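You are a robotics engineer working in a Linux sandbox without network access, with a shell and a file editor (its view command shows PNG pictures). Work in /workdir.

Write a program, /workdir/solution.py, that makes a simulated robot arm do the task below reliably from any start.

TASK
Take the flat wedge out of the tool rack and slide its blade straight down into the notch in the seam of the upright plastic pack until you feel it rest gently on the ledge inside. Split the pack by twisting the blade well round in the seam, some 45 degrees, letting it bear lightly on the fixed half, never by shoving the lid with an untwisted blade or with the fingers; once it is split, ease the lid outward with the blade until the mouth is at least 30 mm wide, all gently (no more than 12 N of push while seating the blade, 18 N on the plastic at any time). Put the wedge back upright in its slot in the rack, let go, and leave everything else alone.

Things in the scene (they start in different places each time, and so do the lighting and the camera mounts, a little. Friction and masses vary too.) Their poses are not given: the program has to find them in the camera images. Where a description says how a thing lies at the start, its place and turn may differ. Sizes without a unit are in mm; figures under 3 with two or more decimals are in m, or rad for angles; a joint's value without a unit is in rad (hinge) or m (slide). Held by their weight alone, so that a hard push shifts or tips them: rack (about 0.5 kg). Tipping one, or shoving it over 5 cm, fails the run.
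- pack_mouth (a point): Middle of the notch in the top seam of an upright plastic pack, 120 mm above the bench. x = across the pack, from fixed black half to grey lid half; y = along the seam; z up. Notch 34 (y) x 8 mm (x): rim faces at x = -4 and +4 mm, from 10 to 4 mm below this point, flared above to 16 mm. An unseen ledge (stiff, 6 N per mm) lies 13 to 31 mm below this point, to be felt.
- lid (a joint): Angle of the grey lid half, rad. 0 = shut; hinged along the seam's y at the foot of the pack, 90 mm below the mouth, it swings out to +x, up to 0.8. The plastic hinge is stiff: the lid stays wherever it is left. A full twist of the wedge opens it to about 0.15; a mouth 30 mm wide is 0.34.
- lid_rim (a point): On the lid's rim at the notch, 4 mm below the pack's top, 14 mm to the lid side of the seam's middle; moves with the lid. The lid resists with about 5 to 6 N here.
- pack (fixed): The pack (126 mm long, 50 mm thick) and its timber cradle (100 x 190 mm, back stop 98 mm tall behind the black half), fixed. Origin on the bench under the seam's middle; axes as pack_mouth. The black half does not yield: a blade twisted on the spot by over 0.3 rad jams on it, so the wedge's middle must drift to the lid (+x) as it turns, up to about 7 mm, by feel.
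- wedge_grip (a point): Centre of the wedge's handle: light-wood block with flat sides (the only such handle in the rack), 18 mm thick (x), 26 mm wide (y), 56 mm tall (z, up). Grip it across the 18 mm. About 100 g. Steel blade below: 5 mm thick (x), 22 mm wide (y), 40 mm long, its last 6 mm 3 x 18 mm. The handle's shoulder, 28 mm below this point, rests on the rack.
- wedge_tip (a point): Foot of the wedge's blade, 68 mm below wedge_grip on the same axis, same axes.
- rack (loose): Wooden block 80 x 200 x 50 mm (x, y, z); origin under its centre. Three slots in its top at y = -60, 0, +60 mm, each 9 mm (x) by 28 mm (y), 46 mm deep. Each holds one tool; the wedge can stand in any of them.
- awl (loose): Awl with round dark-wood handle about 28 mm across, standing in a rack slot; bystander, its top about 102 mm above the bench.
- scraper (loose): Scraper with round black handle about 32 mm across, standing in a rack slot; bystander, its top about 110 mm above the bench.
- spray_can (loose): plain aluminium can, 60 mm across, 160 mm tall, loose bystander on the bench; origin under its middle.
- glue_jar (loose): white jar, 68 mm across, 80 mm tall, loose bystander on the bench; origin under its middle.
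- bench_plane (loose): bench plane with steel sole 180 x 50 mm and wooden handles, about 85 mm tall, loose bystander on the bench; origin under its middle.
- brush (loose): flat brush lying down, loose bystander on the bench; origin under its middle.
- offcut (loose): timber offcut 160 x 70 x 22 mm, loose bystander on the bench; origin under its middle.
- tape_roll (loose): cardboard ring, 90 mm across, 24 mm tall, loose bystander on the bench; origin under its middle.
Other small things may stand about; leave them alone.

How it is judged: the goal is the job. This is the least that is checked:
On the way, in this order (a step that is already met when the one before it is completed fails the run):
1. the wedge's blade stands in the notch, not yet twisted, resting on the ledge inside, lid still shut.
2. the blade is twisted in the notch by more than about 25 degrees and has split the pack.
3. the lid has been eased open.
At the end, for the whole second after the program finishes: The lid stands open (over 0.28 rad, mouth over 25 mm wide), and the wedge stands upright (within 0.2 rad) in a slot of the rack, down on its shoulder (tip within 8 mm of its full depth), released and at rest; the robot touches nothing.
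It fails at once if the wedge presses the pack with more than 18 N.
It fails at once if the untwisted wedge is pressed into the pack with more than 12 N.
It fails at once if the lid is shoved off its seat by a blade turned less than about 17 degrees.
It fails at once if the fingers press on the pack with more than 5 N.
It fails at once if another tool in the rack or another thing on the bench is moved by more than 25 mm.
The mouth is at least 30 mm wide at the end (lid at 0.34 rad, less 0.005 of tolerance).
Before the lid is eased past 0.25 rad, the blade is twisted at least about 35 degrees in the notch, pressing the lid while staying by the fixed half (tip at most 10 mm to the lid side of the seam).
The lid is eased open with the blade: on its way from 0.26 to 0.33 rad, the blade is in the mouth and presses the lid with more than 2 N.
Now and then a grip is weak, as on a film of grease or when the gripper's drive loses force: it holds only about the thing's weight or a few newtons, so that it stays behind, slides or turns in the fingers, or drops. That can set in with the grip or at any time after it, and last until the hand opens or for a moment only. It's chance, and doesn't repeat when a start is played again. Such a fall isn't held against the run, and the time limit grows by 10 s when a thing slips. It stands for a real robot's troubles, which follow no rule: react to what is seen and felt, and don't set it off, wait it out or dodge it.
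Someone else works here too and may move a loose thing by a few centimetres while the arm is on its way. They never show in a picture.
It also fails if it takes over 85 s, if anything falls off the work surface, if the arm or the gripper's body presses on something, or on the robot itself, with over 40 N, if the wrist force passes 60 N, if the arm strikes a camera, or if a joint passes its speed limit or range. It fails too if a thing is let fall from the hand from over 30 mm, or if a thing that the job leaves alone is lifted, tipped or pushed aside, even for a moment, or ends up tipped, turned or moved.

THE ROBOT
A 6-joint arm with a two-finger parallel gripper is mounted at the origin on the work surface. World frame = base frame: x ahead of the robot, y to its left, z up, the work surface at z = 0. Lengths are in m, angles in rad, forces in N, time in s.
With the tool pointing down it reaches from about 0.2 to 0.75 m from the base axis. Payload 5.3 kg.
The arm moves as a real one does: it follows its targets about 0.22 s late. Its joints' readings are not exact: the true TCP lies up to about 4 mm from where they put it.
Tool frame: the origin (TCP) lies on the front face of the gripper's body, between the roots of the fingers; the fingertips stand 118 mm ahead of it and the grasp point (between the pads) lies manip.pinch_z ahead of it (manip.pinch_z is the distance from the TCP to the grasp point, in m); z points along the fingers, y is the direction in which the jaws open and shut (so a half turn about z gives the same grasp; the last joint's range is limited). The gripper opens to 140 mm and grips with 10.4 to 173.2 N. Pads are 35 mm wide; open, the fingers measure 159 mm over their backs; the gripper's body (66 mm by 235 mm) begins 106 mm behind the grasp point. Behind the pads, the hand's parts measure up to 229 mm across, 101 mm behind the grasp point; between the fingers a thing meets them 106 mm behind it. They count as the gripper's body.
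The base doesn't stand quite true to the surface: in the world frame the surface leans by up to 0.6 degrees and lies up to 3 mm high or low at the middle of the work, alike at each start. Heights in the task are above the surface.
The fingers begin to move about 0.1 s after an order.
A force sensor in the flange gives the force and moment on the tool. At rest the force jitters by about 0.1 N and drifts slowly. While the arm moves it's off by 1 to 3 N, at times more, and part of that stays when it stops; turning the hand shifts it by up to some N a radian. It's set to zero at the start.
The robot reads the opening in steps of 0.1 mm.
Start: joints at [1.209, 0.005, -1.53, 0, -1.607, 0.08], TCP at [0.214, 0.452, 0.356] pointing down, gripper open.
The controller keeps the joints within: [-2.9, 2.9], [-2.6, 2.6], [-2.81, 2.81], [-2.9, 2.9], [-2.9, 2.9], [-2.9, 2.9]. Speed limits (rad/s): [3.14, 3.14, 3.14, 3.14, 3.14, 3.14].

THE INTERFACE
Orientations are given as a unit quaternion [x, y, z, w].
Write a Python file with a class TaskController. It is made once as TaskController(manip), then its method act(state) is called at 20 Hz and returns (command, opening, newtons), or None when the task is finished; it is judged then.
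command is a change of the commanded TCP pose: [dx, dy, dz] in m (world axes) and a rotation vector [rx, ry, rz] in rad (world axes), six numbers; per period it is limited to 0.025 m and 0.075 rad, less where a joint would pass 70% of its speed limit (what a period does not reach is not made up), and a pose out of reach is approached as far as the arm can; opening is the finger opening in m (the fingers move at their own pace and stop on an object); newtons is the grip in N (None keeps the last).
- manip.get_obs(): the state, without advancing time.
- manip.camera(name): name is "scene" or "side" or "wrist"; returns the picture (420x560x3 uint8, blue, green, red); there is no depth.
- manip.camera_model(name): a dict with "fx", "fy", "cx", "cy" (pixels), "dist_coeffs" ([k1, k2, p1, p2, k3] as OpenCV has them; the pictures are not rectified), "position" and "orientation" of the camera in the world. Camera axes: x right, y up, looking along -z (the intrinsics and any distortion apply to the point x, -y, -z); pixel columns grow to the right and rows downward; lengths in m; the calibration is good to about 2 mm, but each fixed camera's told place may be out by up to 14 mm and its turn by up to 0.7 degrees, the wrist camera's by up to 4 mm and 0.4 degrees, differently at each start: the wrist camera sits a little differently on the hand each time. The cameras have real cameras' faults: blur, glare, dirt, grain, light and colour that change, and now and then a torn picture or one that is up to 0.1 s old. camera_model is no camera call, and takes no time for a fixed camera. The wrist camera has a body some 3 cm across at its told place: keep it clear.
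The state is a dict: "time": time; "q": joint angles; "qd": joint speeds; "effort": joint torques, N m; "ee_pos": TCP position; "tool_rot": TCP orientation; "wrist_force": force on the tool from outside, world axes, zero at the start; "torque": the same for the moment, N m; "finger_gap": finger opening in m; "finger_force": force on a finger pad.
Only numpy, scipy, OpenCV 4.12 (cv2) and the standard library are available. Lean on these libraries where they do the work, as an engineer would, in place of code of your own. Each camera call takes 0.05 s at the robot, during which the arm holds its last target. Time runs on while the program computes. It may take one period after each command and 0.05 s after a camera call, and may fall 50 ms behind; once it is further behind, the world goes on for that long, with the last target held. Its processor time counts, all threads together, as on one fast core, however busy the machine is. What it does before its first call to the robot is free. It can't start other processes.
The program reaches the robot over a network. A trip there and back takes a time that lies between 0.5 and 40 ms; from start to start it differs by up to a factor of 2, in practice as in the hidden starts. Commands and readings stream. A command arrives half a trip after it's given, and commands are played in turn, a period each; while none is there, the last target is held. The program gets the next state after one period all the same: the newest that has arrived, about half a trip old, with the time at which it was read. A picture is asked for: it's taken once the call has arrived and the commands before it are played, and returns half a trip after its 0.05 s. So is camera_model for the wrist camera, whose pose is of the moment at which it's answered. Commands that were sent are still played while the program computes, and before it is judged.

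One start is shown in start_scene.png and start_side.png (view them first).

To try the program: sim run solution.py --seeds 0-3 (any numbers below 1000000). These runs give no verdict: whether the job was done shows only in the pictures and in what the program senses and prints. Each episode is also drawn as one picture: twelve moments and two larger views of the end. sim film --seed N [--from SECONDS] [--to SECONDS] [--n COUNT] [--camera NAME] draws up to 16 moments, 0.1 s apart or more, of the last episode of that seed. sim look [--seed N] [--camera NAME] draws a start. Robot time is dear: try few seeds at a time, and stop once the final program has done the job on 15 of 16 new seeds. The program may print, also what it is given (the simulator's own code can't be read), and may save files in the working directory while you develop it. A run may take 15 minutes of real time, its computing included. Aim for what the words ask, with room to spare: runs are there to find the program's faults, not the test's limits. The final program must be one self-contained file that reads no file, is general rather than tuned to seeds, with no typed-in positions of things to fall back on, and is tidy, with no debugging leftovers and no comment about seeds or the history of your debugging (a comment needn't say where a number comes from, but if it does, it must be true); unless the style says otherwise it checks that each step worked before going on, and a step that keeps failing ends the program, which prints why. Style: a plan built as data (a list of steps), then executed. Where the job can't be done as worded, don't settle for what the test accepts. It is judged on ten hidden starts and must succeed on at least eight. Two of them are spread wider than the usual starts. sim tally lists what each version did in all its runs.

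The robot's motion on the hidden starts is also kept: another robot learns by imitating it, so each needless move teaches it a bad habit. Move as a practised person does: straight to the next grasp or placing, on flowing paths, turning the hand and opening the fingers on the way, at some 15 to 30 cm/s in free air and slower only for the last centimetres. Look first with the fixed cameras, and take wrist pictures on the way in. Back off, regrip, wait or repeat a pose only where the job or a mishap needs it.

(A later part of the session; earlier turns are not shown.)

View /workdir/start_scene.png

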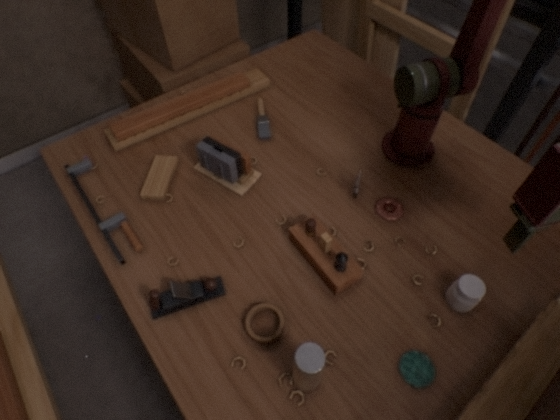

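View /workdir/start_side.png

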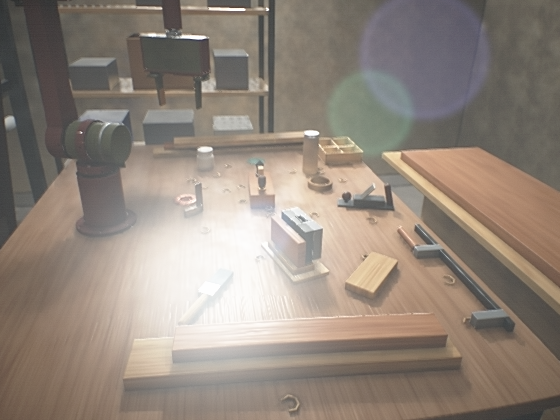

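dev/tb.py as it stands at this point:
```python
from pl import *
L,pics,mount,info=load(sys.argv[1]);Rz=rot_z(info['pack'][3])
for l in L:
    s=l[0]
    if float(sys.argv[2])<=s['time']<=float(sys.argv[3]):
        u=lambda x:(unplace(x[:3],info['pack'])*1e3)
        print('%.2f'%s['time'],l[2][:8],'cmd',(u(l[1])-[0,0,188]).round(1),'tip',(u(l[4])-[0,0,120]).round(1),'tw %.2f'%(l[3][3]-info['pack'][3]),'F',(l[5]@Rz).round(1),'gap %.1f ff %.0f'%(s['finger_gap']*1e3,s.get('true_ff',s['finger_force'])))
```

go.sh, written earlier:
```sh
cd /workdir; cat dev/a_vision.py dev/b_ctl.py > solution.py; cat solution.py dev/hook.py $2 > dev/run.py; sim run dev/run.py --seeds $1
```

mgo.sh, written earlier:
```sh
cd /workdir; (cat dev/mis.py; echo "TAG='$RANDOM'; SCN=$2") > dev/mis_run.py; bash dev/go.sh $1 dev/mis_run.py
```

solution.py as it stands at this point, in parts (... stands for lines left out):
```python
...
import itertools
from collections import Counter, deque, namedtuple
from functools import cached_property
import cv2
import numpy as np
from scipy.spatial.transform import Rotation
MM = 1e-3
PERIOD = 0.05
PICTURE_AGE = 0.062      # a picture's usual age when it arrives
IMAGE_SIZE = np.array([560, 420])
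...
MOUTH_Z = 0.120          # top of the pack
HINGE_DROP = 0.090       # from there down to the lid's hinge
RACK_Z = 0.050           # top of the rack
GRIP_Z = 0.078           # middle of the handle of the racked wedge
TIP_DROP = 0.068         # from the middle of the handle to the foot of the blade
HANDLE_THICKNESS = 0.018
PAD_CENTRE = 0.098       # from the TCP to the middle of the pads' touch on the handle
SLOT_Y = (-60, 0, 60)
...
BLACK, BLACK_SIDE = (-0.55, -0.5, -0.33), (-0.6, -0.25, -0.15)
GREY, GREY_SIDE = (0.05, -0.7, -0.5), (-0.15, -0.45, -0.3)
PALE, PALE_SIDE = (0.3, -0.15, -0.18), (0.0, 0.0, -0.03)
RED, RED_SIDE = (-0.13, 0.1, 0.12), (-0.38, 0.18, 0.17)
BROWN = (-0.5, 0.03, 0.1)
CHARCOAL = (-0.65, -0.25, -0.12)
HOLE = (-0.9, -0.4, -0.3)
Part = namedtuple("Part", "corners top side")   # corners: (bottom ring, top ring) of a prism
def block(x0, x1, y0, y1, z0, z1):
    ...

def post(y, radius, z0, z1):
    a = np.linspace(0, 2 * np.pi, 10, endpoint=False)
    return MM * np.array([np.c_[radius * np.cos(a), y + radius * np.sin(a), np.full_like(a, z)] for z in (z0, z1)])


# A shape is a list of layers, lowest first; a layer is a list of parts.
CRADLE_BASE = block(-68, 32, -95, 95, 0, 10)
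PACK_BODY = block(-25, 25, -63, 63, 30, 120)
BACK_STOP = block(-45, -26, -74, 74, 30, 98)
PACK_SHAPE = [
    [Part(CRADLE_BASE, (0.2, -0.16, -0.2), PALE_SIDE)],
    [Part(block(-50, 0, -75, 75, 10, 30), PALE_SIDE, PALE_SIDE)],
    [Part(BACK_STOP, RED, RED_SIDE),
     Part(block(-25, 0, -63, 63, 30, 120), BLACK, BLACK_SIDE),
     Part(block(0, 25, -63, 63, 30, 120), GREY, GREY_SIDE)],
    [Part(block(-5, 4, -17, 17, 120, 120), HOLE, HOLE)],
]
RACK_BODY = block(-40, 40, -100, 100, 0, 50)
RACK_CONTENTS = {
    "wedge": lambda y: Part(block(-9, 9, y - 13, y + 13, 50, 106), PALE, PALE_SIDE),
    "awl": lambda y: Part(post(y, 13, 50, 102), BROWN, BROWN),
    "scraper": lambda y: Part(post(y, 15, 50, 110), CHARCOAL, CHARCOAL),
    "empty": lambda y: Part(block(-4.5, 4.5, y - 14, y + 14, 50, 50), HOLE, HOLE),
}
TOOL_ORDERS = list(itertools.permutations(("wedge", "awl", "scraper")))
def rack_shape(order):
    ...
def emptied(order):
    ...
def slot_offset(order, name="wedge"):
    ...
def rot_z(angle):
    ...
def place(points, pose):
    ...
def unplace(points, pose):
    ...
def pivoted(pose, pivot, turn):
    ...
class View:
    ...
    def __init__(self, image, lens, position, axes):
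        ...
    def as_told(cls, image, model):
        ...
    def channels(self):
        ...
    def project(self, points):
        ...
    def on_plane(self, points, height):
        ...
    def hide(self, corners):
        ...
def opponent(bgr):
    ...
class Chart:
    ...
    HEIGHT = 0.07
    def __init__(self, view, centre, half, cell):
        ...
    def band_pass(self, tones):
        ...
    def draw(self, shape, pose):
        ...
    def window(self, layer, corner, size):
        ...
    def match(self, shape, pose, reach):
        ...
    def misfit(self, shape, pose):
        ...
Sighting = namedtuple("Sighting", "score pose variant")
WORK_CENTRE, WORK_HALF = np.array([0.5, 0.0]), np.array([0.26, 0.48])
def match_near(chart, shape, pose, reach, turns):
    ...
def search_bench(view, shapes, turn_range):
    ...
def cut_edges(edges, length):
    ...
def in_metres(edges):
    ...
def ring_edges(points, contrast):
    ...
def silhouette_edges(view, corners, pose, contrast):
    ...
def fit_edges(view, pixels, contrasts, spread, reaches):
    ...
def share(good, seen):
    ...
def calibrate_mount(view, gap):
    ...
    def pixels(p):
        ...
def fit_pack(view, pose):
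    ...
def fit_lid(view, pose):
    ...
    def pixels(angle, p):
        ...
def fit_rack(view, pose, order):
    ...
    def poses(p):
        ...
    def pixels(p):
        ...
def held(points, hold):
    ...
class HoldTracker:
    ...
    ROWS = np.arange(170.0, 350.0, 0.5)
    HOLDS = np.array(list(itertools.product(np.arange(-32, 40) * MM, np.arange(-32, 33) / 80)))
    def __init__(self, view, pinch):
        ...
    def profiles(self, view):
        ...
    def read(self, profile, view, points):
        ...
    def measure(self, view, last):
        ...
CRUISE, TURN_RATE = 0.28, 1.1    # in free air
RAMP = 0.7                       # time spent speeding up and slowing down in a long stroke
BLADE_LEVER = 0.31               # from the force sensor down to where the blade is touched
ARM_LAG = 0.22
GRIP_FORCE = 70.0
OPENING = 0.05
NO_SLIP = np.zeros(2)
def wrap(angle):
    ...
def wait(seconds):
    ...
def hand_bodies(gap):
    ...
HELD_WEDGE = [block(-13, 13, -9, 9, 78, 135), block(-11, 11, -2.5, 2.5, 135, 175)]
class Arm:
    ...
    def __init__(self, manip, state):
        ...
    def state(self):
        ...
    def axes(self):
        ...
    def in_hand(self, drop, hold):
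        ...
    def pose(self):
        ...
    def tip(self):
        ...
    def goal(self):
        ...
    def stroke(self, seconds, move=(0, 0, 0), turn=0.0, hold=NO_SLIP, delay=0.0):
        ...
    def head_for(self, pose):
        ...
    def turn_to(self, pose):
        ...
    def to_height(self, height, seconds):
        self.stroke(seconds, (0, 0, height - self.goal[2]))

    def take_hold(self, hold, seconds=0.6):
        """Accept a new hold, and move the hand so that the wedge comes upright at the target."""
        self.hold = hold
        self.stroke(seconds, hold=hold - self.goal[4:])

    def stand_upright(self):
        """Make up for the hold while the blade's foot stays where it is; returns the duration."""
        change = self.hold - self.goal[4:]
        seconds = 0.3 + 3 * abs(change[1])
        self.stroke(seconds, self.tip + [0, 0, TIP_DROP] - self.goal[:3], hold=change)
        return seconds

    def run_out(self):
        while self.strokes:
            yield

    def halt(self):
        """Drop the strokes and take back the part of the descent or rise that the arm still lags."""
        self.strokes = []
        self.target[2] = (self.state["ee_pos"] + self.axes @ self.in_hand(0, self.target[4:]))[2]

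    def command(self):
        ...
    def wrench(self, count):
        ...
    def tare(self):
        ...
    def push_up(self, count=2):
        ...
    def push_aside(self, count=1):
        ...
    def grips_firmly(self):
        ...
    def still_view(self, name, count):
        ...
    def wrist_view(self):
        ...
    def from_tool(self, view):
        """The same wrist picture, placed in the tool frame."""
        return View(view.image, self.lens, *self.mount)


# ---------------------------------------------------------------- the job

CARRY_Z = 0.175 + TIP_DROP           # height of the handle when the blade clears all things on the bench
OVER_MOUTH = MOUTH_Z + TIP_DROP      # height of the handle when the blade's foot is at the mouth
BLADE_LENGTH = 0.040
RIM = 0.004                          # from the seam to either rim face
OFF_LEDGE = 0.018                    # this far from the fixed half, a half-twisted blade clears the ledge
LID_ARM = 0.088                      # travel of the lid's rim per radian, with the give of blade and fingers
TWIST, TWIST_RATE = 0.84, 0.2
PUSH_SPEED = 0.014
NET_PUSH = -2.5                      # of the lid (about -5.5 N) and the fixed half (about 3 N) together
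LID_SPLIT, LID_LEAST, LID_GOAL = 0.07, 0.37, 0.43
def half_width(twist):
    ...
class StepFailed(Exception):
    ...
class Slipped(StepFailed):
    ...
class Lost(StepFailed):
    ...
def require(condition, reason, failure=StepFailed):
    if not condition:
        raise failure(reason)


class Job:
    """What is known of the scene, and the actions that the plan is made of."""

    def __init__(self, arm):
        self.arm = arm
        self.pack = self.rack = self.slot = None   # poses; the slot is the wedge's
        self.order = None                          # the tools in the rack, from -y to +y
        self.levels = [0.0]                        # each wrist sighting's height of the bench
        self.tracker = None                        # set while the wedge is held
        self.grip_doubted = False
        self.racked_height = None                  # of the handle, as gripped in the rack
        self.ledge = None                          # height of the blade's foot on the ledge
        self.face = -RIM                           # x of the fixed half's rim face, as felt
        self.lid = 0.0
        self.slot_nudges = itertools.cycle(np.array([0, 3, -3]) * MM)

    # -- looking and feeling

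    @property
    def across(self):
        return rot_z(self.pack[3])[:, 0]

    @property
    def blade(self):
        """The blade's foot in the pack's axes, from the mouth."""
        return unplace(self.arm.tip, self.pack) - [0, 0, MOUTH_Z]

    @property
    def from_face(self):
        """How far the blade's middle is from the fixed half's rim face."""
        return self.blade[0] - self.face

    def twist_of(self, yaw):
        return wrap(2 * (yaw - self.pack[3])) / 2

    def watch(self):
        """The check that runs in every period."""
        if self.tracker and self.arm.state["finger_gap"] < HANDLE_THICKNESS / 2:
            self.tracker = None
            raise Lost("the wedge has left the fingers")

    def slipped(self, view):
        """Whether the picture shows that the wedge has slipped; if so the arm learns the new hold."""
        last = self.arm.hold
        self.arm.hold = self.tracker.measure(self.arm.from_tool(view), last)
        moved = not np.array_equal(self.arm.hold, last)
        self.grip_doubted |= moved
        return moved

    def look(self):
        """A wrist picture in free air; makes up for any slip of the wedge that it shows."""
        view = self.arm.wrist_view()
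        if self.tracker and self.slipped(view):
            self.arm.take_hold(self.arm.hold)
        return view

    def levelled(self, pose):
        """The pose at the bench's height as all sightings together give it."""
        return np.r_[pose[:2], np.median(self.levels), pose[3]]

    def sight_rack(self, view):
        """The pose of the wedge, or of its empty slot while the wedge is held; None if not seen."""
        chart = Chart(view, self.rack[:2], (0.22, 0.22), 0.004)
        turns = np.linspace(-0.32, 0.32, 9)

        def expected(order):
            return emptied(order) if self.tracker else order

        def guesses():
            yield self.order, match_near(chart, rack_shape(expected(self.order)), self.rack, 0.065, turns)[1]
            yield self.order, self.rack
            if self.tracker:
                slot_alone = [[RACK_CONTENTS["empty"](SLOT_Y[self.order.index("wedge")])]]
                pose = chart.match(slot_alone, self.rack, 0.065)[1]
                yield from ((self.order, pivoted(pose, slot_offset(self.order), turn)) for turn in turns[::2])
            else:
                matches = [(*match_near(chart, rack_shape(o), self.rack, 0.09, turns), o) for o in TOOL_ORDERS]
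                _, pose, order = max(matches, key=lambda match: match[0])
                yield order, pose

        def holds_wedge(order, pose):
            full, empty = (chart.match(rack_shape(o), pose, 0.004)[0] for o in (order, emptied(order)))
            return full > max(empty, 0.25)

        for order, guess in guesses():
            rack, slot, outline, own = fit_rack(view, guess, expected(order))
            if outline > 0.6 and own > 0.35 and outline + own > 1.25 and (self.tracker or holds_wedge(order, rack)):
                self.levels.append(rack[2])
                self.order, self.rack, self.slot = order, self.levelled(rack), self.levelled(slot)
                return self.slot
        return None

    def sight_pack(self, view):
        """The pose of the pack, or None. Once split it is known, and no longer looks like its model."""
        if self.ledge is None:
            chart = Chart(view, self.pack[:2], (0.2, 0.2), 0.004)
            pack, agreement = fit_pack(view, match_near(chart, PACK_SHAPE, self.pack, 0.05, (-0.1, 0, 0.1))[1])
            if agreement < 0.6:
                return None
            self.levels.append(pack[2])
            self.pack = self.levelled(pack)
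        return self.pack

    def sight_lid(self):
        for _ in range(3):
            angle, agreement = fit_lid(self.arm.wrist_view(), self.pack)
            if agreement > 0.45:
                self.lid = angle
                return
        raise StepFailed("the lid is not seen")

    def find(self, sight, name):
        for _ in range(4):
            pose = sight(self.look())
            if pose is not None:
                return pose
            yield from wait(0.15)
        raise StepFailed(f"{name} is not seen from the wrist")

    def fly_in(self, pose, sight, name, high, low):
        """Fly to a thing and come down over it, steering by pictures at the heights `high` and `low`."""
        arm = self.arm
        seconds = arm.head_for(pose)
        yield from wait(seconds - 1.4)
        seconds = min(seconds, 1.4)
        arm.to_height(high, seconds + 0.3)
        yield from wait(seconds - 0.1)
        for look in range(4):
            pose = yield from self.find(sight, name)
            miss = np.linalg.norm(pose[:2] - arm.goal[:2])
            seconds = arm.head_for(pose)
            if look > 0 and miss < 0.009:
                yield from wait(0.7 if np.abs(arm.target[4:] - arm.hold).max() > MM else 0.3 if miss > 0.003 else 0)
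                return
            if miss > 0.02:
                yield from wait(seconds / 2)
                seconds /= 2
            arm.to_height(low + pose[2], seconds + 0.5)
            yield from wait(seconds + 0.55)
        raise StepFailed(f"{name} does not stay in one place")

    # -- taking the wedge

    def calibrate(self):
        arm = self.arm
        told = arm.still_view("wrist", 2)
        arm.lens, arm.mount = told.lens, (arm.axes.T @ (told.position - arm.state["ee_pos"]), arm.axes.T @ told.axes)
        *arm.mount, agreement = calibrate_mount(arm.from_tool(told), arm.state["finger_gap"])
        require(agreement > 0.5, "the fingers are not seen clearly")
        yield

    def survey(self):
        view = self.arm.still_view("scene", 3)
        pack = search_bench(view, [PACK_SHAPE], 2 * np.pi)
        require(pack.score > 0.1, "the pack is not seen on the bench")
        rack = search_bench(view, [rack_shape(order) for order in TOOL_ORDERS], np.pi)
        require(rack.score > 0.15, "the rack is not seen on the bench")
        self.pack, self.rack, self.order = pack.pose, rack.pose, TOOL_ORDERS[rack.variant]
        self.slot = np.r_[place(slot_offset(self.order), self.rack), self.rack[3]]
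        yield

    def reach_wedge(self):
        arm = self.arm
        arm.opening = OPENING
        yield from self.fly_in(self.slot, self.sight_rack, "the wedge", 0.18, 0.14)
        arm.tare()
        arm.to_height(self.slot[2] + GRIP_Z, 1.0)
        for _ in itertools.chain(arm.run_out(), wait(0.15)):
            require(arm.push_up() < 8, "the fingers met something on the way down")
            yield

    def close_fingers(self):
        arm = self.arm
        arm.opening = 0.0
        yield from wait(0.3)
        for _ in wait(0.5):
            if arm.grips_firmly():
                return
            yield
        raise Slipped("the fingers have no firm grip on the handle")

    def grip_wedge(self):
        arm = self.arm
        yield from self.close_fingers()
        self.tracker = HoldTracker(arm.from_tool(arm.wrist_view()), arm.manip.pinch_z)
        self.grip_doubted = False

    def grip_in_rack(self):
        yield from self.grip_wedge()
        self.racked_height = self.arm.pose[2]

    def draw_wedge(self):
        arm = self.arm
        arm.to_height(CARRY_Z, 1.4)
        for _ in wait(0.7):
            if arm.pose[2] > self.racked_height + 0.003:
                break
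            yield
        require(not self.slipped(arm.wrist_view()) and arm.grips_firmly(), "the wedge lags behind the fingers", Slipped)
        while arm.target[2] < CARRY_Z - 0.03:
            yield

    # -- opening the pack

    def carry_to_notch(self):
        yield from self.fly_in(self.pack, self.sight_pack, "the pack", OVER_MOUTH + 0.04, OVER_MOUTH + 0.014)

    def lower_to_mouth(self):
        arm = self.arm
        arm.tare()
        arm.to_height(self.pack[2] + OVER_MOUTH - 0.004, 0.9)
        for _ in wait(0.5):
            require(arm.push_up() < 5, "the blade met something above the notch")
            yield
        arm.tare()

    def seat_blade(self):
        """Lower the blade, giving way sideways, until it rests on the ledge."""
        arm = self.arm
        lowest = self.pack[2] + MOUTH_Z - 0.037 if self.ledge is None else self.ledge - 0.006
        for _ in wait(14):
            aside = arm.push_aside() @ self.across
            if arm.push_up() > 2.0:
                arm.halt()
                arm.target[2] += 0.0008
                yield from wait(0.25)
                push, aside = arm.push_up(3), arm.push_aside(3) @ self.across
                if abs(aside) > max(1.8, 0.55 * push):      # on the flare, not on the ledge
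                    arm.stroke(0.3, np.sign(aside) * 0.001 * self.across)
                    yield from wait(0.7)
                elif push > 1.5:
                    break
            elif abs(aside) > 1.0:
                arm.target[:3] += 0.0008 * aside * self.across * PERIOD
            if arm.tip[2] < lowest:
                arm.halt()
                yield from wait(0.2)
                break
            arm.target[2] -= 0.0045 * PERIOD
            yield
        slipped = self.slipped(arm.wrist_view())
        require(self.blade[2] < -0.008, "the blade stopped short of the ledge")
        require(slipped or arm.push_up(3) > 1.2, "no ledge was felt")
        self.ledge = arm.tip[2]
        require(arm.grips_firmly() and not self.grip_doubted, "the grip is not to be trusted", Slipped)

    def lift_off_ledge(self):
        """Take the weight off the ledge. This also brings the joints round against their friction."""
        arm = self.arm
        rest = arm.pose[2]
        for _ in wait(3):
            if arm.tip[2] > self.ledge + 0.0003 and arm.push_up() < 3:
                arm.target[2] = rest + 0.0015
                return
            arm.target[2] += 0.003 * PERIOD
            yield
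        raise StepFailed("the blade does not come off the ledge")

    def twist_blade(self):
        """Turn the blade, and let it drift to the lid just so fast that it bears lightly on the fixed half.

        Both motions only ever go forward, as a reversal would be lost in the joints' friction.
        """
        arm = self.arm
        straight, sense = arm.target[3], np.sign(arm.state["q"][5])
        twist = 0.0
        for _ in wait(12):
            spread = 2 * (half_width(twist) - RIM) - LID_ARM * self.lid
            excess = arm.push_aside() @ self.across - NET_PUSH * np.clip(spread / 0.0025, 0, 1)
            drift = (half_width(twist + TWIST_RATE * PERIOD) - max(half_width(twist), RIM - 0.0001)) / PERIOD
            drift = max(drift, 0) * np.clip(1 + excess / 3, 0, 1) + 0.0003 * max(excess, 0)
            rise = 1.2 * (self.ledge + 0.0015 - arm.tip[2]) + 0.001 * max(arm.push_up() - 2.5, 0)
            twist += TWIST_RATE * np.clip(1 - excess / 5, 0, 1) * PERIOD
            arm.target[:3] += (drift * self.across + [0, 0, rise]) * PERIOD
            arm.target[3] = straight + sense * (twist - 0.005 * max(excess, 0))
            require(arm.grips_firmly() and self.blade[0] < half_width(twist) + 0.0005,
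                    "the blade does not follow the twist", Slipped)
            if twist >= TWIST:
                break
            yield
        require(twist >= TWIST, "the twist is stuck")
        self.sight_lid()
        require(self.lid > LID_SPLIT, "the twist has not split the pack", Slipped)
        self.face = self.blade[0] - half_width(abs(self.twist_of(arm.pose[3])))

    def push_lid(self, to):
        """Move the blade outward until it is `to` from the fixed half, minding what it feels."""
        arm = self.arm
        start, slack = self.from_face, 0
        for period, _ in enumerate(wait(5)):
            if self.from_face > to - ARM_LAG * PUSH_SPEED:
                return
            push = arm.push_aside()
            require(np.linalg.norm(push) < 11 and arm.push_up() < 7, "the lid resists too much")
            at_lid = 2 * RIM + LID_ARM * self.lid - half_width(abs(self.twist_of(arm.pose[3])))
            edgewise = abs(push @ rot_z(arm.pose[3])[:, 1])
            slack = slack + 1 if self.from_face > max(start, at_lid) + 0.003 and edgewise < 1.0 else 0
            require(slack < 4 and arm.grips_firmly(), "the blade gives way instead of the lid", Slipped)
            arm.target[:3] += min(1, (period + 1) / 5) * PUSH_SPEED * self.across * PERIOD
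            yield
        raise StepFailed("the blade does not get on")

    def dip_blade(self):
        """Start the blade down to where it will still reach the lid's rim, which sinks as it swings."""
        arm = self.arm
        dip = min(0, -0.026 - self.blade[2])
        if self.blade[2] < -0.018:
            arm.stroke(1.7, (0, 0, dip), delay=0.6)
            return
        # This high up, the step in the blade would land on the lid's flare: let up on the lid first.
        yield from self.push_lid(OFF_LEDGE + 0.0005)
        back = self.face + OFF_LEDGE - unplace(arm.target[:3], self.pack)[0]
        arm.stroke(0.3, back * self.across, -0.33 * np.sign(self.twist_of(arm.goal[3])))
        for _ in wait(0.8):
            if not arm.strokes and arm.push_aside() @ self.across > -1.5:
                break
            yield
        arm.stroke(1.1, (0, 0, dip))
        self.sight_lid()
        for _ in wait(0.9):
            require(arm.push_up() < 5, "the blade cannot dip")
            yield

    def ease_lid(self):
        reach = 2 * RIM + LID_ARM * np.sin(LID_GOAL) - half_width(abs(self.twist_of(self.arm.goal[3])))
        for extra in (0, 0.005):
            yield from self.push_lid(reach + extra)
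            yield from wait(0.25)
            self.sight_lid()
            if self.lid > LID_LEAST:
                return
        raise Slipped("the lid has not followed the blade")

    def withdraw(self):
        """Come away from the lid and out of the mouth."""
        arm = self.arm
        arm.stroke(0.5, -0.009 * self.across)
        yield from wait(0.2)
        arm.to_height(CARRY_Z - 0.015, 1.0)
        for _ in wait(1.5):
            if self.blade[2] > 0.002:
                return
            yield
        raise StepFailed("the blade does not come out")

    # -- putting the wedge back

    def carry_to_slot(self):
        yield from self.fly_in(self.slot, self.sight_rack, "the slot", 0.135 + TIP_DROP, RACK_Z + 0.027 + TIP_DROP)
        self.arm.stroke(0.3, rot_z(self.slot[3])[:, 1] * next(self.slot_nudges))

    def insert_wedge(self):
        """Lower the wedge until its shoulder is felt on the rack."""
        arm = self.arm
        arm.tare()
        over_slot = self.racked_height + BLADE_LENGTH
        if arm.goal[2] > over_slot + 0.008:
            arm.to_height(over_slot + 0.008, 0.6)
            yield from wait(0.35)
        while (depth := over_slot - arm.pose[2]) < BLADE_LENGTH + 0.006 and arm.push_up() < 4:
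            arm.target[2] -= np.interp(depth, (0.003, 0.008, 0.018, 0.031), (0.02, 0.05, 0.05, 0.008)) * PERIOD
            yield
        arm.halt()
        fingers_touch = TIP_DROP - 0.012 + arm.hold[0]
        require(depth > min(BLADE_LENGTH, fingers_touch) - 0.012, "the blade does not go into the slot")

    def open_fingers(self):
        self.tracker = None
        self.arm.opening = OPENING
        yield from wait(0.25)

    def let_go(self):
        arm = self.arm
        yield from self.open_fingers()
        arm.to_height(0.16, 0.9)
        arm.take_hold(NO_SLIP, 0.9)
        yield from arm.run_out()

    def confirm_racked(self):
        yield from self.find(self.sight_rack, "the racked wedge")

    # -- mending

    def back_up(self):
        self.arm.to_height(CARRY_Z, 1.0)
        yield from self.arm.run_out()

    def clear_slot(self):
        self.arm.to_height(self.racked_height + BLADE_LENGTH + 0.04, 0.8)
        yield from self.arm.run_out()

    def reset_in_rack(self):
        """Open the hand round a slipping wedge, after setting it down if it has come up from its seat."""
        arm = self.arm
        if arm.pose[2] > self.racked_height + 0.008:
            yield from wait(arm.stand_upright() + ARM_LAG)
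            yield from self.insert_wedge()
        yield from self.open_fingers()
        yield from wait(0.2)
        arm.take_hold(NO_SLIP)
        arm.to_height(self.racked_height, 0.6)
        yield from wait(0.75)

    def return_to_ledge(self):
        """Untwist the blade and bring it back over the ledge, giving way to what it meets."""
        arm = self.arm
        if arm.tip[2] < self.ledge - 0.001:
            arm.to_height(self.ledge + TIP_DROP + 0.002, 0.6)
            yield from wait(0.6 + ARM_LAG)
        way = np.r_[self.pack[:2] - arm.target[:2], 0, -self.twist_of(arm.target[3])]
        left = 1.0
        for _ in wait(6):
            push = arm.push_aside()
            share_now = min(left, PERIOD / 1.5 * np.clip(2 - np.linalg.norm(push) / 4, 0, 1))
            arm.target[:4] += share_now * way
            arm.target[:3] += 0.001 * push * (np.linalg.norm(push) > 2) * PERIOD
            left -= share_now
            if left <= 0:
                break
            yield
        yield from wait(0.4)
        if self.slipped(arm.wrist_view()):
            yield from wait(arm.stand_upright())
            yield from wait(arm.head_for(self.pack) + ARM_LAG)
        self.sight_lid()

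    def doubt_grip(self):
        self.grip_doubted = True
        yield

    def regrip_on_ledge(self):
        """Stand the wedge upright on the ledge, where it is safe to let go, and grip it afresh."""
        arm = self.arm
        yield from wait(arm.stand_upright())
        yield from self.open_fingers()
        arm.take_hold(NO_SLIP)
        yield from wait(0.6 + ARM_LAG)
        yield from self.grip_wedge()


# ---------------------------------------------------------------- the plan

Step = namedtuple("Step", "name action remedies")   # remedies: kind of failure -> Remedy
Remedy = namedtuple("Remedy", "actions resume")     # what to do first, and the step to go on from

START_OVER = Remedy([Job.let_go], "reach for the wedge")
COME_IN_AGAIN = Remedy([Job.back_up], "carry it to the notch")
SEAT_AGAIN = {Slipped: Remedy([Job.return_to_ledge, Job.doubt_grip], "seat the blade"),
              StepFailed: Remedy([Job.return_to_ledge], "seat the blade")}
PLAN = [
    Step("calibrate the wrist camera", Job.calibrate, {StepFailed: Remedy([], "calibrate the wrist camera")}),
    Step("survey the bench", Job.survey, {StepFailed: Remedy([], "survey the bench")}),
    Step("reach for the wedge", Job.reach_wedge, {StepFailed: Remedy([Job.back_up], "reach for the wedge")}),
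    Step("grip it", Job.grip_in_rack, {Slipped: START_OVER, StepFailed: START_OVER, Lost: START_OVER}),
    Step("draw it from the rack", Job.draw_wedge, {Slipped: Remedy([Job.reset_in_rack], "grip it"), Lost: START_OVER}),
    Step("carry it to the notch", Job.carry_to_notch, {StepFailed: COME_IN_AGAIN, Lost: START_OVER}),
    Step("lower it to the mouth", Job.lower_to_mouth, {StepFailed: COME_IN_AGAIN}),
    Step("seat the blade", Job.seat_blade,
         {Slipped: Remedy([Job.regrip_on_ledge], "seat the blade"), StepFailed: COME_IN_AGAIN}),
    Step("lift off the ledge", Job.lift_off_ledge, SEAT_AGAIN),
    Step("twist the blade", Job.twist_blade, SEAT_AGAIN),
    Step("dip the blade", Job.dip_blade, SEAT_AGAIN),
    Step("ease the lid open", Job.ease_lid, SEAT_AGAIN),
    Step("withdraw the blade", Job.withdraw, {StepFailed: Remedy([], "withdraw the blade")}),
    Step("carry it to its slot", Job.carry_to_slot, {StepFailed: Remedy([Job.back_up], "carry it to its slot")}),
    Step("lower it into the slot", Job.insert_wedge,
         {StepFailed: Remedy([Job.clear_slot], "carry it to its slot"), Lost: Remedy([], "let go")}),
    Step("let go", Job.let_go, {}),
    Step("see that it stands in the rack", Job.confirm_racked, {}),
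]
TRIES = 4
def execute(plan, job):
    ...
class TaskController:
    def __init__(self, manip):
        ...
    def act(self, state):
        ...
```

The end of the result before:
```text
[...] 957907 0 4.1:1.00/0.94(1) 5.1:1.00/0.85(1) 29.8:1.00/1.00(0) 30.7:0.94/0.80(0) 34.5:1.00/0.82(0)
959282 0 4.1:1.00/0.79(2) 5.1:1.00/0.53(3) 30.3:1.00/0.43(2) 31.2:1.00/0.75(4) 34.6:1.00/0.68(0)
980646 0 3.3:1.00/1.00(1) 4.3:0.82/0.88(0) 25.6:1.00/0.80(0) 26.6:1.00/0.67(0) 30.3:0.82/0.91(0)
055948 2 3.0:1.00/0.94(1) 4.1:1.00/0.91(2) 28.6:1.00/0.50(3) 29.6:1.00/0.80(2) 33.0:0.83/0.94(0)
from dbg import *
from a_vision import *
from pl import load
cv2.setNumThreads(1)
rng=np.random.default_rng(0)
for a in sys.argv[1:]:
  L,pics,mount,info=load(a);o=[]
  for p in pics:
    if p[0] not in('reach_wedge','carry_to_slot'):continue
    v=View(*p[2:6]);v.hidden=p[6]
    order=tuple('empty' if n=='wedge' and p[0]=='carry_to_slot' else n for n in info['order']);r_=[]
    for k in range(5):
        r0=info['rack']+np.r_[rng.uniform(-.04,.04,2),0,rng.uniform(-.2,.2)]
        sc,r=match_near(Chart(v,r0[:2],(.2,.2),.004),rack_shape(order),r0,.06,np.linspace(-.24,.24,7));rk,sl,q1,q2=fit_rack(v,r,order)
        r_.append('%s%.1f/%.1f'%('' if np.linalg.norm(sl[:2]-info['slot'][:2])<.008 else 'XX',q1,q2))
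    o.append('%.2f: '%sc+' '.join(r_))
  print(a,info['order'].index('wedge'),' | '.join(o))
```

```bash
cd /workdir && python3 - <<'E'
s=open('dev/b_ctl.py').read()
def rep(a,b):
    global s
    assert s.count(a)==1,a
    s=s.replace(a,b)
a=s.index("        for order, guess in guesses():");b=s.index("    def sight_pack")
s=s[:a]+'''        fits = []
        for order, guess in guesses():
            rack, slot, outline, own = fit_rack(view, guess, expected(order))
            if own > 0.3 and outline + own / 2 > 1.0 and (self.tracker or holds_wedge(order, rack)):
                fits.append((outline + own / 2, order, rack, slot))
                if outline > 0.8 and own > 0.45:
                    break
        if not fits:
            return None
        _, self.order, rack, slot = max(fits, key=lambda fit: fit[0])
        self.levels.append(rack[2])
        self.rack, self.slot = self.levelled(rack), self.levelled(slot)
        return self.slot

'''+s[b:]
rep('''    def stand_upright(self):
        """Make up for the hold while the blade's foot stays where it is; returns the duration."""
        change = self.hold - self.goal[4:]
        seconds = 0.3 + 3 * abs(change[1])
        self.stroke(seconds, self.tip + [0, 0, TIP_DROP] - self.goal[:3], hold=change)
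        return seconds
''','''    def stand_upright(self):
        """Make up for the hold where the blade's foot is; a tilted wedge is lifted a little meanwhile."""
        change = self.hold - self.goal[4:]
        if abs(change[1]) < 0.02:
            self.target += np.r_[0, 0, -change[0], 0, change[0], 0]
            return
        self.stroke(0.3, (0, 0, 0.003))
        self.stroke(0.3 + 3 * abs(change[1]), self.tip + [0, 0, TIP_DROP] - self.target[:3], hold=change, delay=0.15)
        yield from self.run_out()
        yield from wait(ARM_LAG)
''')
rep('''    def seat_blade(self):
        """Lower the blade, giving way sideways, until it rests on the ledge."""
        arm = self.arm
''','''    def feel_down(self):
        """Lower the blade, giving way sideways, until it rests on something."""
        arm = self.arm
''')
rep('''            arm.target[2] -= 0.0045 * PERIOD
            yield
        slipped =''','''            near_ledge = self.ledge is not None and arm.tip[2] < self.ledge + 0.003
            arm.target[2] -= (0.002 if near_ledge else 0.0045) * PERIOD
            yield

    def seat_blade(self):
        arm = self.arm
        yield from self.feel_down()
        slipped =''')
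rep('''            yield from wait(arm.stand_upright() + ARM_LAG)
''','''            yield from arm.stand_upright()
''')
rep('''            yield from wait(arm.stand_upright())
            yield from wait(arm.head_for''','''            yield from arm.stand_upright()
            yield from wait(arm.head_for''')
rep('''        yield from wait(arm.stand_upright())
        yield from self.open_fingers()
''','''        yield from arm.stand_upright()
        if arm.tip[2] > self.ledge + 0.001:
            yield from self.feel_down()
        yield from self.open_fingers()
''')
rep('''    Step("carry it to its slot", Job.carry_to_slot, {StepFailed: Remedy([Job.back_up], "carry it to its slot")}),''',
'''    Step("carry it to its slot", Job.carry_to_slot,
         {StepFailed: Remedy([Job.back_up], "carry it to its slot"), Lost: Remedy([], "let go")}),''')
open('dev/b_ctl.py','w').write(s)
E
python3 dev/tb.py 587873 5.5 10.5 | head -110
```

```text
5.59 draw_wed cmd [  19.1  445.3 -109.2] tip [  19.4  445.7 -108.8] tw -0.20 F [ 0.3 -0.7  3. ] gap 17.7 ff 70
5.64 draw_wed cmd [  19.1  445.3 -108.3] tip [  19.4  445.7 -108.8] tw -0.20 F [ 0.3 -0.7  2.8] gap 17.7 ff 70
5.69 draw_wed cmd [  19.1  445.3 -106.5] tip [  19.4  445.7 -108.8] tw -0.20 F [ 0.3 -0.7  3. ] gap 17.7 ff 70
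5.74 draw_wed cmd [  19.1  445.3 -103.8] tip [  19.4  445.7 -108.8] tw -0.20 F [ 0.2 -0.7  2.9] gap 17.7 ff 70
5.79 draw_wed cmd [ 19.1 445.3 -99.8] tip [  19.4  445.7 -108.8] tw -0.20 F [ 0.3 -0.7  2.8] gap 17.7 ff 70
5.84 draw_wed cmd [ 19.1 445.3 -94.5] tip [  19.4  445.7 -108.8] tw -0.20 F [ 0.3 -0.6  2.9] gap 17.7 ff 70
5.89 draw_wed cmd [ 19.1 445.3 -87.9] tip [  19.4  445.7 -108.8] tw -0.20 F [ 0.3 -0.7  2.8] gap 17.7 ff 70
5.94 draw_wed cmd [ 19.1 445.3 -80. ] tip [  19.2  445.7 -108.7] tw -0.20 F [ 0.6  0.3 -0.7] gap 17.7 ff 70
5.99 draw_wed cmd [ 19.1 445.3 -70.9] tip [  17.6  445.  -107.7] tw -0.20 F [ 1.9 -0.4 -3.6] gap 17.7 ff 70
6.04 draw_wed cmd [ 19.1 445.3 -60.8] tip [ 16.2 444.5 -99.4] tw -0.20 F [ 0.9 -0.3 -2.7] gap 17.7 ff 70
6.15 draw_wed cmd [ 19.1 445.3 -49.8] tip [ 16.6 444.7 -92.7] tw -0.20 F [-0.  -0.1  1.1] gap 17.7 ff 70
6.20 draw_wed cmd [ 19.1 445.3 -38.3] tip [ 17.3 444.9 -86. ] tw -0.20 F [ 0.1 -0.1 -1.6] gap 17.7 ff 70
6.25 draw_wed cmd [ 19.1 445.3 -26.5] tip [ 17.8 445.1 -79. ] tw -0.20 F [ 0.  -0.  -2.4] gap 17.7 ff 70
6.30 draw_wed cmd [ 19.1 445.3 -14.6] tip [ 18.1 445.3 -70.9] tw -0.20 F [-0.1 -0.1 -1.7] gap 17.7 ff 70
6.35 draw_wed cmd [ 19.1 445.3  -3.1] tip [ 18.5 445.4 -61.6] tw -0.20 F [-0.  -0.  -0.7] gap 17.7 ff 70
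6.40 draw_wed cmd [ 19.1 445.3   7.8] tip [ 18.9 445.6 -51.7] tw -0.20 F [ 0.  -0.1 -2.2] gap 17.8 ff 39
6.45 draw_wed cmd [ 19.1 445.3  18. ] tip [ 19.1 445.7 -41.1] tw -0.20 F [-0. -0. -2.] gap 17.9 ff 9
6.50 draw_wed cmd [ 19.1 445.3  27.1] tip [ 19.4 445.8 -30.2] tw -0.20 F [ 0.  -0.  -1.5] gap 17.9 ff 6
6.55 carry_to cmd [ 19.1 445.3  35. ] tip [ 19.6 445.8 -19.1] tw -0.20 F [ 0.  -0.  -0.7] gap 17.9 ff 6
6.60 carry_to cmd [ 19.  444.9  41.6] tip [ 19.8 445.9  -8.2] tw -0.20 F [-0.1  0.  -0.7] gap 17.8 ff 5
6.65 let_go cmd [ 19.  444.9   2.3] tip [ 19.9 446.    2.3] tw -0.20 F [0.  0.  1.4] gap 6.6 ff 0
6.70 let_go cmd [ 19.  444.9   2.3] tip [ 20.  446.   12.2] tw -0.20 F [-0.1 -0.1  1.4] gap 2.3 ff 0
6.75 let_go cmd [ 19.  444.9   2.3] tip [ 20.3 446.1  20.2] tw -0.20 F [-0.1 -0.1  5.2] gap 0.8 ff 0
6.80 let_go cmd [ 19.  444.9   2.3] tip [ 20.6 446.2  22.9] tw -0.20 F [ 0.4 -0.   2.3] gap 5.5 ff 0
6.85 let_go cmd [ 19.  444.9   2.3] tip [ 19.6 445.8  21.6] tw -0.20 F [-0.2 -0.1  4. ] gap 17.0 ff 0
6.90 let_go cmd [ 19.  444.9   2.3] tip [ 18.9 445.6  17.8] tw -0.20 F [-0.1 -0.   0.2] gap 30.8 ff 0
6.95 let_go cmd [ 19.  444.9   2.1] tip [ 19.  445.6  13.8] tw -0.20 F [ 0.1  0.1 -0.2] gap 42.9 ff 0
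7.00 let_go cmd [ 19.  444.9   1.5] tip [ 19.  445.6  10.5] tw -0.20 F [ 0.  -0.  -0.8] gap 47.5 ff 0
7.05 let_go cmd [ 19.  444.9   0.5] tip [ 19.  445.3   8.2] tw -0.20 F [-0.   0.  -0.5] gap 49.1 ff 0
7.10 let_go cmd [ 19.  444.9  -1.1] tip [ 19.1 445.2   6.4] tw -0.20 F [-0.   0.  -0.2] gap 49.7 ff 0
7.15 let_go cmd [ 19.  444.9  -3.3] tip [ 19.1 445.1   5.1] tw -0.20 F [0. 0. 0.] gap 50.0 ff 0
7.20 let_go cmd [ 19.  444.9  -5.9] tip [ 19.1 445.1   3.9] tw -0.20 F [ 0.  -0.   0.2] gap 50.0 ff 0
7.25 let_go cmd [ 19.  444.9  -8.9] tip [ 19.2 445.1   2.7] tw -0.20 F [-0.  -0.   0.7] gap 50.0 ff 0
7.30 let_go cmd [ 19.  444.9 -12. ] tip [ 19.2 445.1   1.3] tw -0.20 F [ 0.  -0.   0.3] gap 50.0 ff 0
7.35 let_go cmd [ 19.  444.9 -15.2] tip [ 19.3 445.1  -0.4] tw -0.20 F [-0.   0.   0.4] gap 50.0 ff 0
7.40 let_go cmd [ 19.  444.9 -18.2] tip [ 19.3 445.1  -2.4] tw -0.20 F [-0.   0.1  0.6] gap 50.0 ff 0
7.45 let_go cmd [ 19.  444.9 -20.8] tip [ 19.4 445.2  -4.7] tw -0.20 F [-0.  -0.1 -0.5] gap 50.0 ff 0
7.50 let_go cmd [ 19.  444.9 -22.9] tip [ 19.4 445.2  -7.1] tw -0.20 F [-0.  -0.1 -0.3] gap 50.0 ff 0
7.55 let_go cmd [ 19.  444.9 -24.5] tip [ 19.5 445.2  -9.6] tw -0.20 F [ 0.  -0.   0.3] gap 50.0 ff 0
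7.60 let_go cmd [ 19.  444.9 -25.6] tip [ 19.5 445.2 -12.1] tw -0.20 F [-0.  -0.   0.5] gap 50.0 ff 0
7.65 let_go cmd [ 19.  444.9 -26.2] tip [ 19.6 445.3 -14.4] tw -0.20 F [-0.   0.  -0.3] gap 50.0 ff 0
7.70 let_go cmd [ 19.  444.9 -26.4] tip [ 19.7 445.3 -16.5] tw -0.20 F [-0.1 -0.   0.3] gap 50.0 ff 0
7.75 let_go cmd [ 19.  444.9 -26.4] tip [ 19.7 445.3 -18.2] tw -0.20 F [-0.  -0.  -0.2] gap 50.0 ff 0
7.80 reach_we cmd [ 19.  444.9 -26.3] tip [ 19.8 445.3 -19.5] tw -0.20 F [-0.   0.   0.5] gap 50.0 ff 0
7.85 reach_we cmd [ 19.  445.  -25.9] tip [ 19.8 445.3 -20.6] tw -0.20 F [-0.   0.   0.4] gap 50.0 ff 0
7.90 reach_we cmd [ 19.  445.1 -24.6] tip [ 19.8 445.3 -21.8] tw -0.20 F [-0.   0.1  0.4] gap 50.0 ff 0
7.95 reach_we cmd [ 19.1 445.2 -22.5] tip [ 19.7 445.3 -22.8] tw -0.20 F [-0.  0. -0.] gap 50.0 ff 0
8.00 reach_we cmd [ 19.  445.3 -19.7] tip [ 19.5 445.2 -23.9] tw -0.20 F [0.  0.  0.1] gap 50.0 ff 0
8.12 reach_we cmd [ 18.7 445.5 -16.8] tip [ 19.4 445.2 -24.1] tw -0.20 F [0.  0.1 0.5] gap 50.0 ff 0
8.17 reach_we cmd [ 18.2 445.8 -14.5] tip [ 19.4 445.2 -24.3] tw -0.20 F [0.  0.  0.4] gap 50.0 ff 0
8.22 reach_we cmd [ 17.4 446.2 -13.4] tip [ 19.4 445.2 -24.3] tw -0.20 F [-0.   0.1  0.1] gap 50.0 ff 0
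8.27 reach_we cmd [ 16.9 446.6 -14. ] tip [ 19.4 445.2 -23.7] tw -0.20 F [ 0.1  0.1 -1.2] gap 50.0 ff 0
8.32 reach_we cmd [ 16.6 446.7 -16.3] tip [ 18.9 445.  -22.2] tw -0.19 F [-0.  -0.1 -0.4] gap 50.0 ff 0
8.37 reach_we cmd [ 16.5 446.7 -20. ] tip [ 18.4 444.8 -20.6] tw -0.19 F [-0.1 -0.1 -0.4] gap 50.0 ff 0
8.42 reach_we cmd [ 16.5 446.7 -24.7] tip [ 18.1 444.6 -19.6] tw -0.18 F [-0.1 -0.1  0.3] gap 50.0 ff 0
8.47 reach_we cmd [ 16.5 446.7 -29.5] tip [ 17.8 444.5 -19.5] tw -0.18 F [-0.2 -0.1 -0.2] gap 50.0 ff 0
8.52 reach_we cmd [ 16.5 446.7 -34.2] tip [ 17.8 444.6 -19.4] tw -0.18 F [0.2 0.  0.7] gap 50.0 ff 0
8.57 reach_we cmd [ 16.5 446.7 -38.5] tip [ 17.7 444.7 -19.5] tw -0.17 F [0.7 0.2 2.2] gap 50.0 ff 0
8.62 reach_we cmd [ 16.5 446.7 -42. ] tip [ 16.9 444.8 -21.1] tw -0.17 F [-0.2 -0.1  1.6] gap 50.0 ff 0
8.67 reach_we cmd [ 16.5 446.7 -44.6] tip [ 17.  445.3 -24.1] tw -0.17 F [ 0.1  0.1 -0. ] gap 50.0 ff 0
8.72 reach_we cmd [ 16.5 446.7 -46.4] tip [ 17.2 445.8 -27.7] tw -0.17 F [0.  0.  0.3] gap 50.0 ff 0
8.77 reach_we cmd [ 16.5 446.7 -47.4] tip [ 17.2 446.1 -31.3] tw -0.17 F [0.1 0.  0.6] gap 50.0 ff 0
8.82 reach_we cmd [ 16.5 446.7 -47.7] tip [ 17.1 446.4 -34.7] tw -0.16 F [-0.   0.   0.3] gap 50.0 ff 0
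8.87 reach_we cmd [ 16.5 446.7 -47.8] tip [ 17.1 446.6 -37.6] tw -0.16 F [-0.   0.1 -0.6] gap 50.0 ff 0
8.92 reach_we cmd [ 16.5 446.7 -47.8] tip [ 17.  446.8 -39.9] tw -0.16 F [ 0.   0.1 -0.5] gap 50.0 ff 0
8.97 reach_we cmd [ 16.5 446.7 -47.8] tip [ 17.  447.1 -43.1] tw -0.16 F [-0.  -0.   0.2] gap 50.0 ff 0
9.08 reach_we cmd [ 16.6 446.8 -48.2] tip [ 17.1 447.2 -43.8] tw -0.16 F [-0.   0.   0.2] gap 50.0 ff 0
9.13 reach_we cmd [ 16.6 446.9 -49.1] tip [ 17.1 447.3 -44.3] tw -0.16 F [0.  0.  0.1] gap 50.0 ff 0
9.18 reach_we cmd [ 16.6 447.  -50.8] tip [ 17.2 447.3 -44.6] tw -0.16 F [ 0.  -0.1  0.4] gap 50.0 ff 0
9.23 reach_we cmd [ 16.6 447.1 -53.4] tip [ 17.2 447.4 -45.1] tw -0.16 F [ 0.  -0.1  0. ] gap 50.0 ff 0
9.28 reach_we cmd [ 16.6 447.1 -57. ] tip [ 17.1 447.4 -45.9] tw -0.16 F [-0.  -0.1  0.4] gap 50.0 ff 0
9.33 reach_we cmd [ 16.6 447.1 -61.5] tip [ 17.1 447.4 -47. ] tw -0.16 F [-0.  -0.1 -0.4] gap 50.0 ff 0
9.38 reach_we cmd [ 16.6 447.1 -66.8] tip [ 17.1 447.5 -48.6] tw -0.16 F [ 0.  -0.   0.2] gap 50.0 ff 0
9.43 reach_we cmd [ 16.6 447.1 -72.7] tip [ 17.  447.5 -50.8] tw -0.16 F [-0.  -0.1  0. ] gap 50.0 ff 0
9.48 reach_we cmd [ 16.6 447.1 -78.9] tip [ 17.  447.5 -53.7] tw -0.16 F [0.  0.  0.7] gap 50.0 ff 0
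9.53 reach_we cmd [ 16.6 447.1 -85.1] tip [ 17.  447.5 -57.3] tw -0.16 F [ 0.  -0.   0.8] gap 50.0 ff 0
9.58 reach_we cmd [ 16.6 447.1 -91. ] tip [ 17.  447.5 -61.7] tw -0.17 F [0.1 0.  1.6] gap 50.0 ff 0
9.63 reach_we cmd [ 16.6 447.1 -96.3] tip [ 16.9 447.5 -66.7] tw -0.17 F [-0.  -0.1  1.1] gap 50.0 ff 0
9.68 reach_we cmd [  16.6  447.1 -100.8] tip [ 16.9 447.5 -72.1] tw -0.17 F [-0.  -0.   1.4] gap 50.0 ff 0
9.73 reach_we cmd [  16.6  447.1 -104.4] tip [ 16.8 447.5 -77.7] tw -0.17 F [0.1 0.  0.2] gap 50.0 ff 0
9.78 reach_we cmd [  16.6  447.1 -107. ] tip [ 16.7 447.4 -83.3] tw -0.17 F [0.1 0.  1.8] gap 50.0 ff 0
9.83 reach_we cmd [  16.6  447.1 -108.7] tip [ 16.6 447.4 -88.6] tw -0.17 F [ 0.  -0.   1.5] gap 50.0 ff 0
9.88 reach_we cmd [  16.6  447.1 -109.6] tip [ 16.6 447.4 -93.5] tw -0.17 F [ 0.1 -0.   0.4] gap 50.0 ff 0
9.93 reach_we cmd [  16.6  447.1 -110. ] tip [ 16.5 447.4 -97.7] tw -0.17 F [ 0.  -0.   0.1] gap 50.0 ff 0
9.98 reach_we cmd [  16.6  447.1 -110. ] tip [  16.5  447.4 -101.2] tw -0.17 F [ 0.1  0.  -0.6] gap 50.0 ff 0
10.03 reach_we cmd [  16.6  447.1 -110. ] tip [  16.5  447.4 -103.9] tw -0.17 F [-0.  -0.  -0.9] gap 50.0 ff 0
10.08 reach_we cmd [  16.6  447.1 -110. ] tip [  16.6  447.4 -105.8] tw -0.17 F [ 0.   0.  -0.1] gap 50.0 ff 0
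10.13 reach_we cmd [  16.6  447.1 -110. ] tip [  16.6  447.4 -107.1] tw -0.17 F [ 0.  -0.  -0.4] gap 50.0 ff 0
10.18 grip_in_ cmd [  16.6  447.1 -110. ] tip [  16.7  447.4 -108. ] tw -0.17 F [ 0.1 -0.   0. ] gap 50.0 ff 0
10.23 grip_in_ cmd [  16.6  447.1 -110. ] tip [  16.8  447.5 -108.5] tw -0.17 F [ 0.   0.  -0.3] gap 50.0 ff 0
10.28 grip_in_ cmd [  16.6  447.1 -110. ] tip [  16.8  447.5 -108.8] tw -0.17 F [ 0.  -0.  -0.1] gap 50.0 ff 0
10.33 grip_in_ cmd [  16.6  447.1 -110. ] tip [  16.9  447.5 -109. ] tw -0.17 F [ 0.  -0.   0.2] gap 45.1 ff 0
10.38 grip_in_ cmd [  16.6  447.1 -110. ] tip [  16.9  447.5 -109.1] tw -0.17 F [0.  0.  0.2] gap 33.7 ff 0
10.43 grip_in_ cmd [  16.6  447.1 -110. ] tip [  16.9  447.5 -109.2] tw -0.17 F [-0.1  0.   0.4] gap 19.9 ff 0
10.48 draw_wed cmd [  16.6  447.1 -110. ] tip [  16.9  447.5 -109.2] tw -0.17 F [ 0.1 -0.   0.3] gap 17.7 ff 70
```

```bash
cd /workdir && python3 - <<'E'
s=open('dev/b_ctl.py').read()
def rep(a,b):
    global s
    assert s.count(a)==1,a
    s=s.replace(a,b)
assert 'def feel_down' in s and 'fits.append' in s
rep('"the wedge", 0.18, 0.14)','"the wedge", LOOK_Z, LOOK_Z - 0.04)')
rep('arm.to_height(0.16, 0.9)\n        arm.take_hold(NO_SLIP, 0.9)','arm.to_height(LOOK_Z, 1.0)\n        arm.take_hold(NO_SLIP, 1.0)')
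rep('OVER_MOUTH = ','LOOK_Z = 0.175                       # height of the empty hand\'s grasp point for a look at the rack\nOVER_MOUTH = ')
open('dev/b_ctl.py','w').write(s)
s=open('dev/a_vision.py').read()
rep('''CRADLE_BASE = block(-68, 32, -95, 95, 0, 10)
PACK_BODY = block(-25, 25, -63, 63, 30, 120)
BACK_STOP = block(-45, -26, -74, 74, 30, 98)
''','')
rep('Part(CRADLE_BASE,','Part(block(-68, 32, -95, 95, 0, 10),')
rep('Part(BACK_STOP,','Part(block(-45, -26, -74, 74, 30, 98),')
open('dev/a_vision.py','w').write(s)
E
cat dev/a_vision.py dev/b_ctl.py > solution.py
python3 - <<'E'
import re,ast
s=open('/workdir/solution.py').read();t=ast.parse(s)
names=set()
for n in ast.walk(t):
    if isinstance(n,(ast.FunctionDef,ast.ClassDef)):names.add(n.name)
    elif isinstance(n,ast.Name) and isinstance(n.ctx,ast.Store):names.add(n.id)
    elif isinstance(n,ast.Attribute) and isinstance(n.ctx,ast.Store):names.add(n.attr)
    elif isinstance(n,ast.alias):names.add(n.name)
print([n for n in names if len(re.findall(r'\b%s\b'%n,s))<2], max(map(len,s.split('\n'))), s.count('\n'))
E
bash dev/mgo.sh 20-23 "[('draw_wedge',0,.0186,99,True),('seat_blade',1.0,.0183,99,True),('twist_blade',2.5,.01803,99,False),('carry_to_notch',1.0,.0184,.09,True)]" | cut -c1-200
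```

```text
['act', 'TaskController', 'numpy'] 123 1222
seed 20: ran (34.65 s, 0.42 s of it while the program computed)
  peaks (forces smoothed over 0.04 s; joint_speed as a share of its limit): {'wrist_N': 11.1, 'joint_speed': 0.33}
  printed:
    0.0 SCENARIO ('carry_to_notch', 1.0, 0.0184, 0.09, True)
    8.8 HOLD [0.03 0.  ]
    16.2 At 'seat the blade': the grip is not to be trusted; going on from 'seat the blade'.
    18.2 seat_blade [  0.3256   0.3382 -26.9657] 0.0 3.13
    23.3 twist_blade [  5.7749   0.3314 -25.9108] 0.115 0.081
    23.3 dip_blade [  5.7749   0.3314 -25.9108] 0.115 0.081
    25.6 ease_lid [ 30.8817   0.8028 -26.6285] 0.418 -2.37
    32.0 in 1.155 [-1.9357 -0.1038  0.    ]
    33.4 Done: the lid stands at 0.42 rad and the wedge is back in the rack.
    33.4 629013.pkl r1.0/0.8 r1.0/0.9 p1.0 p0.9 l0.1/0.9 l0.4/0.9 r1.0/0.5 r1.0/0.8 r0.9/0.8
seed 21: ran (39.56 s, 0.47 s of it while the program computed)
  peaks (forces smoothed over 0.04 s; joint_speed as a share of its limit): {'wrist_N': 10.09, 'joint_speed': 0.35}
  printed:
    0.0 SCENARIO ('seat_blade', 1.0, 0.0183, 99, True)
    19.1 HOLD [-0.013  0.   ]
    19.1 At 'seat the blade': the grip is not to be trusted; going on from 'seat the blade'.
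    22.9 seat_blade [  0.3831   0.1437 -26.9728] 0.0 3.424
    27.9 twist_blade [  5.2938   0.1035 -25.18  ] 0.121 1.145
    27.9 dip_blade [  5.2938   0.1035 -25.18  ] 0.121 1.145
    30.3 ease_lid [ 30.6357  -0.7605 -27.8986] 0.431 -2.616
    37.0 in -1.843 [-1.421   0.7384  0.    ]
    38.3 Done: the lid stands at 0.43 rad and the wedge is back in the rack.
    38.3 628550.pkl r1.0/0.9 r1.0/0.7 p1.0 p1.0 l0.1/0.9 l0.4/0.9 r0.4/0.4 r1.0/0.6 r0.3/0.5 r1.0/0.8 r1.0/0.8
seed 22: ran (34.28 s, 0.51 s of it while the program computed)
  peaks (forces smoothed over 0.04 s; joint_speed as a share of its limit): {'wrist_N': 9.38, 'joint_speed': 0.34}
  printed:
    0.0 SCENARIO ('draw_wedge', 0, 0.0186, 99, True)
    6.2 At 'draw it from the rack': the wedge lags behind the fingers; going on from 'grip it'.
    16.1 seat_blade [  0.2737   0.5705 -14.8982] 0.0 4.544
    21.0 twist_blade [  5.0964  -0.2723 -13.3388] 0.117 -0.027
    23.2 dip_blade [ 14.1561  -0.2956 -21.8651] 0.215 -0.553
    25.1 ease_lid [ 33.2326  -0.0946 -29.4308] 0.435 -2.072
    31.6 in -0.602 [-1.4652  0.151   0.    ]
    32.9 Done: the lid stands at 0.43 rad and the wedge is back in the rack.
    32.9 628452.pkl r1.0/1.0 r0.8/0.7 p1.0 p1.0 l0.1/0.9 l0.2/0.8 l0.4/0.9 r0.3/0.5 r0.8/1.0 r0.5/0.7 r0.9/1.0 r0.3/0.6 r0.9/0.6 r0.9/0.7
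seed 23: ran (41.93 s, 0.48 s of it while the program computed)
  peaks (forces smoothed over 0.04 s; joint_speed as a share of its limit): {'wrist_N': 9.98, 'joint_speed': 0.34}
  printed:
    0.0 SCENARIO ('twist_blade', 2.5, 0.01803, 99, False)
    14.6 seat_blade [  0.2799   0.1875 -18.2559] 0.0 4.117
    17.6 At 'twist the blade': the blade does not follow the twist; going on from 'seat the blade'.
    21.1 At 'seat the blade': the grip is not to be trusted; going on from 'seat the blade'.
    24.1 seat_blade [ -0.3057   0.4967 -18.7897] 0.06 5.522
    29.2 twist_blade [  6.3791   0.7906 -17.2587] 0.122 -0.003
    31.4 dip_blade [ 14.5703  -0.3154 -25.2914] 0.226 -0.266
    33.2 ease_lid [ 34.4382   3.6472 -23.5279] 0.426 0.493
    39.3 in -0.318 [-1.5046  0.6179  0.    ]
    40.6 Done: the lid stands at 0.43 rad and the wedge is back in the rack.
    40.6 629506.pkl r0.9/1.0 r1.0/0.7 p1.0 p0.9 l0.1/0.9 l0.1/0.9 l0.2/0.8 l0.4/0.9 r0.2/0.6 r1.0/0.6 r1.0/0.8 r0.9/0.7
seed 20 drawn, picture: /workdir/pics/film_74_20.png
seed 21 drawn, picture: /workdir/pics/film_74_21.png
seed 22 drawn, picture: /workdir/pics/film_74_22.png
seed 23 drawn, picture: /workdir/pics/film_74_23.png
4 run
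```

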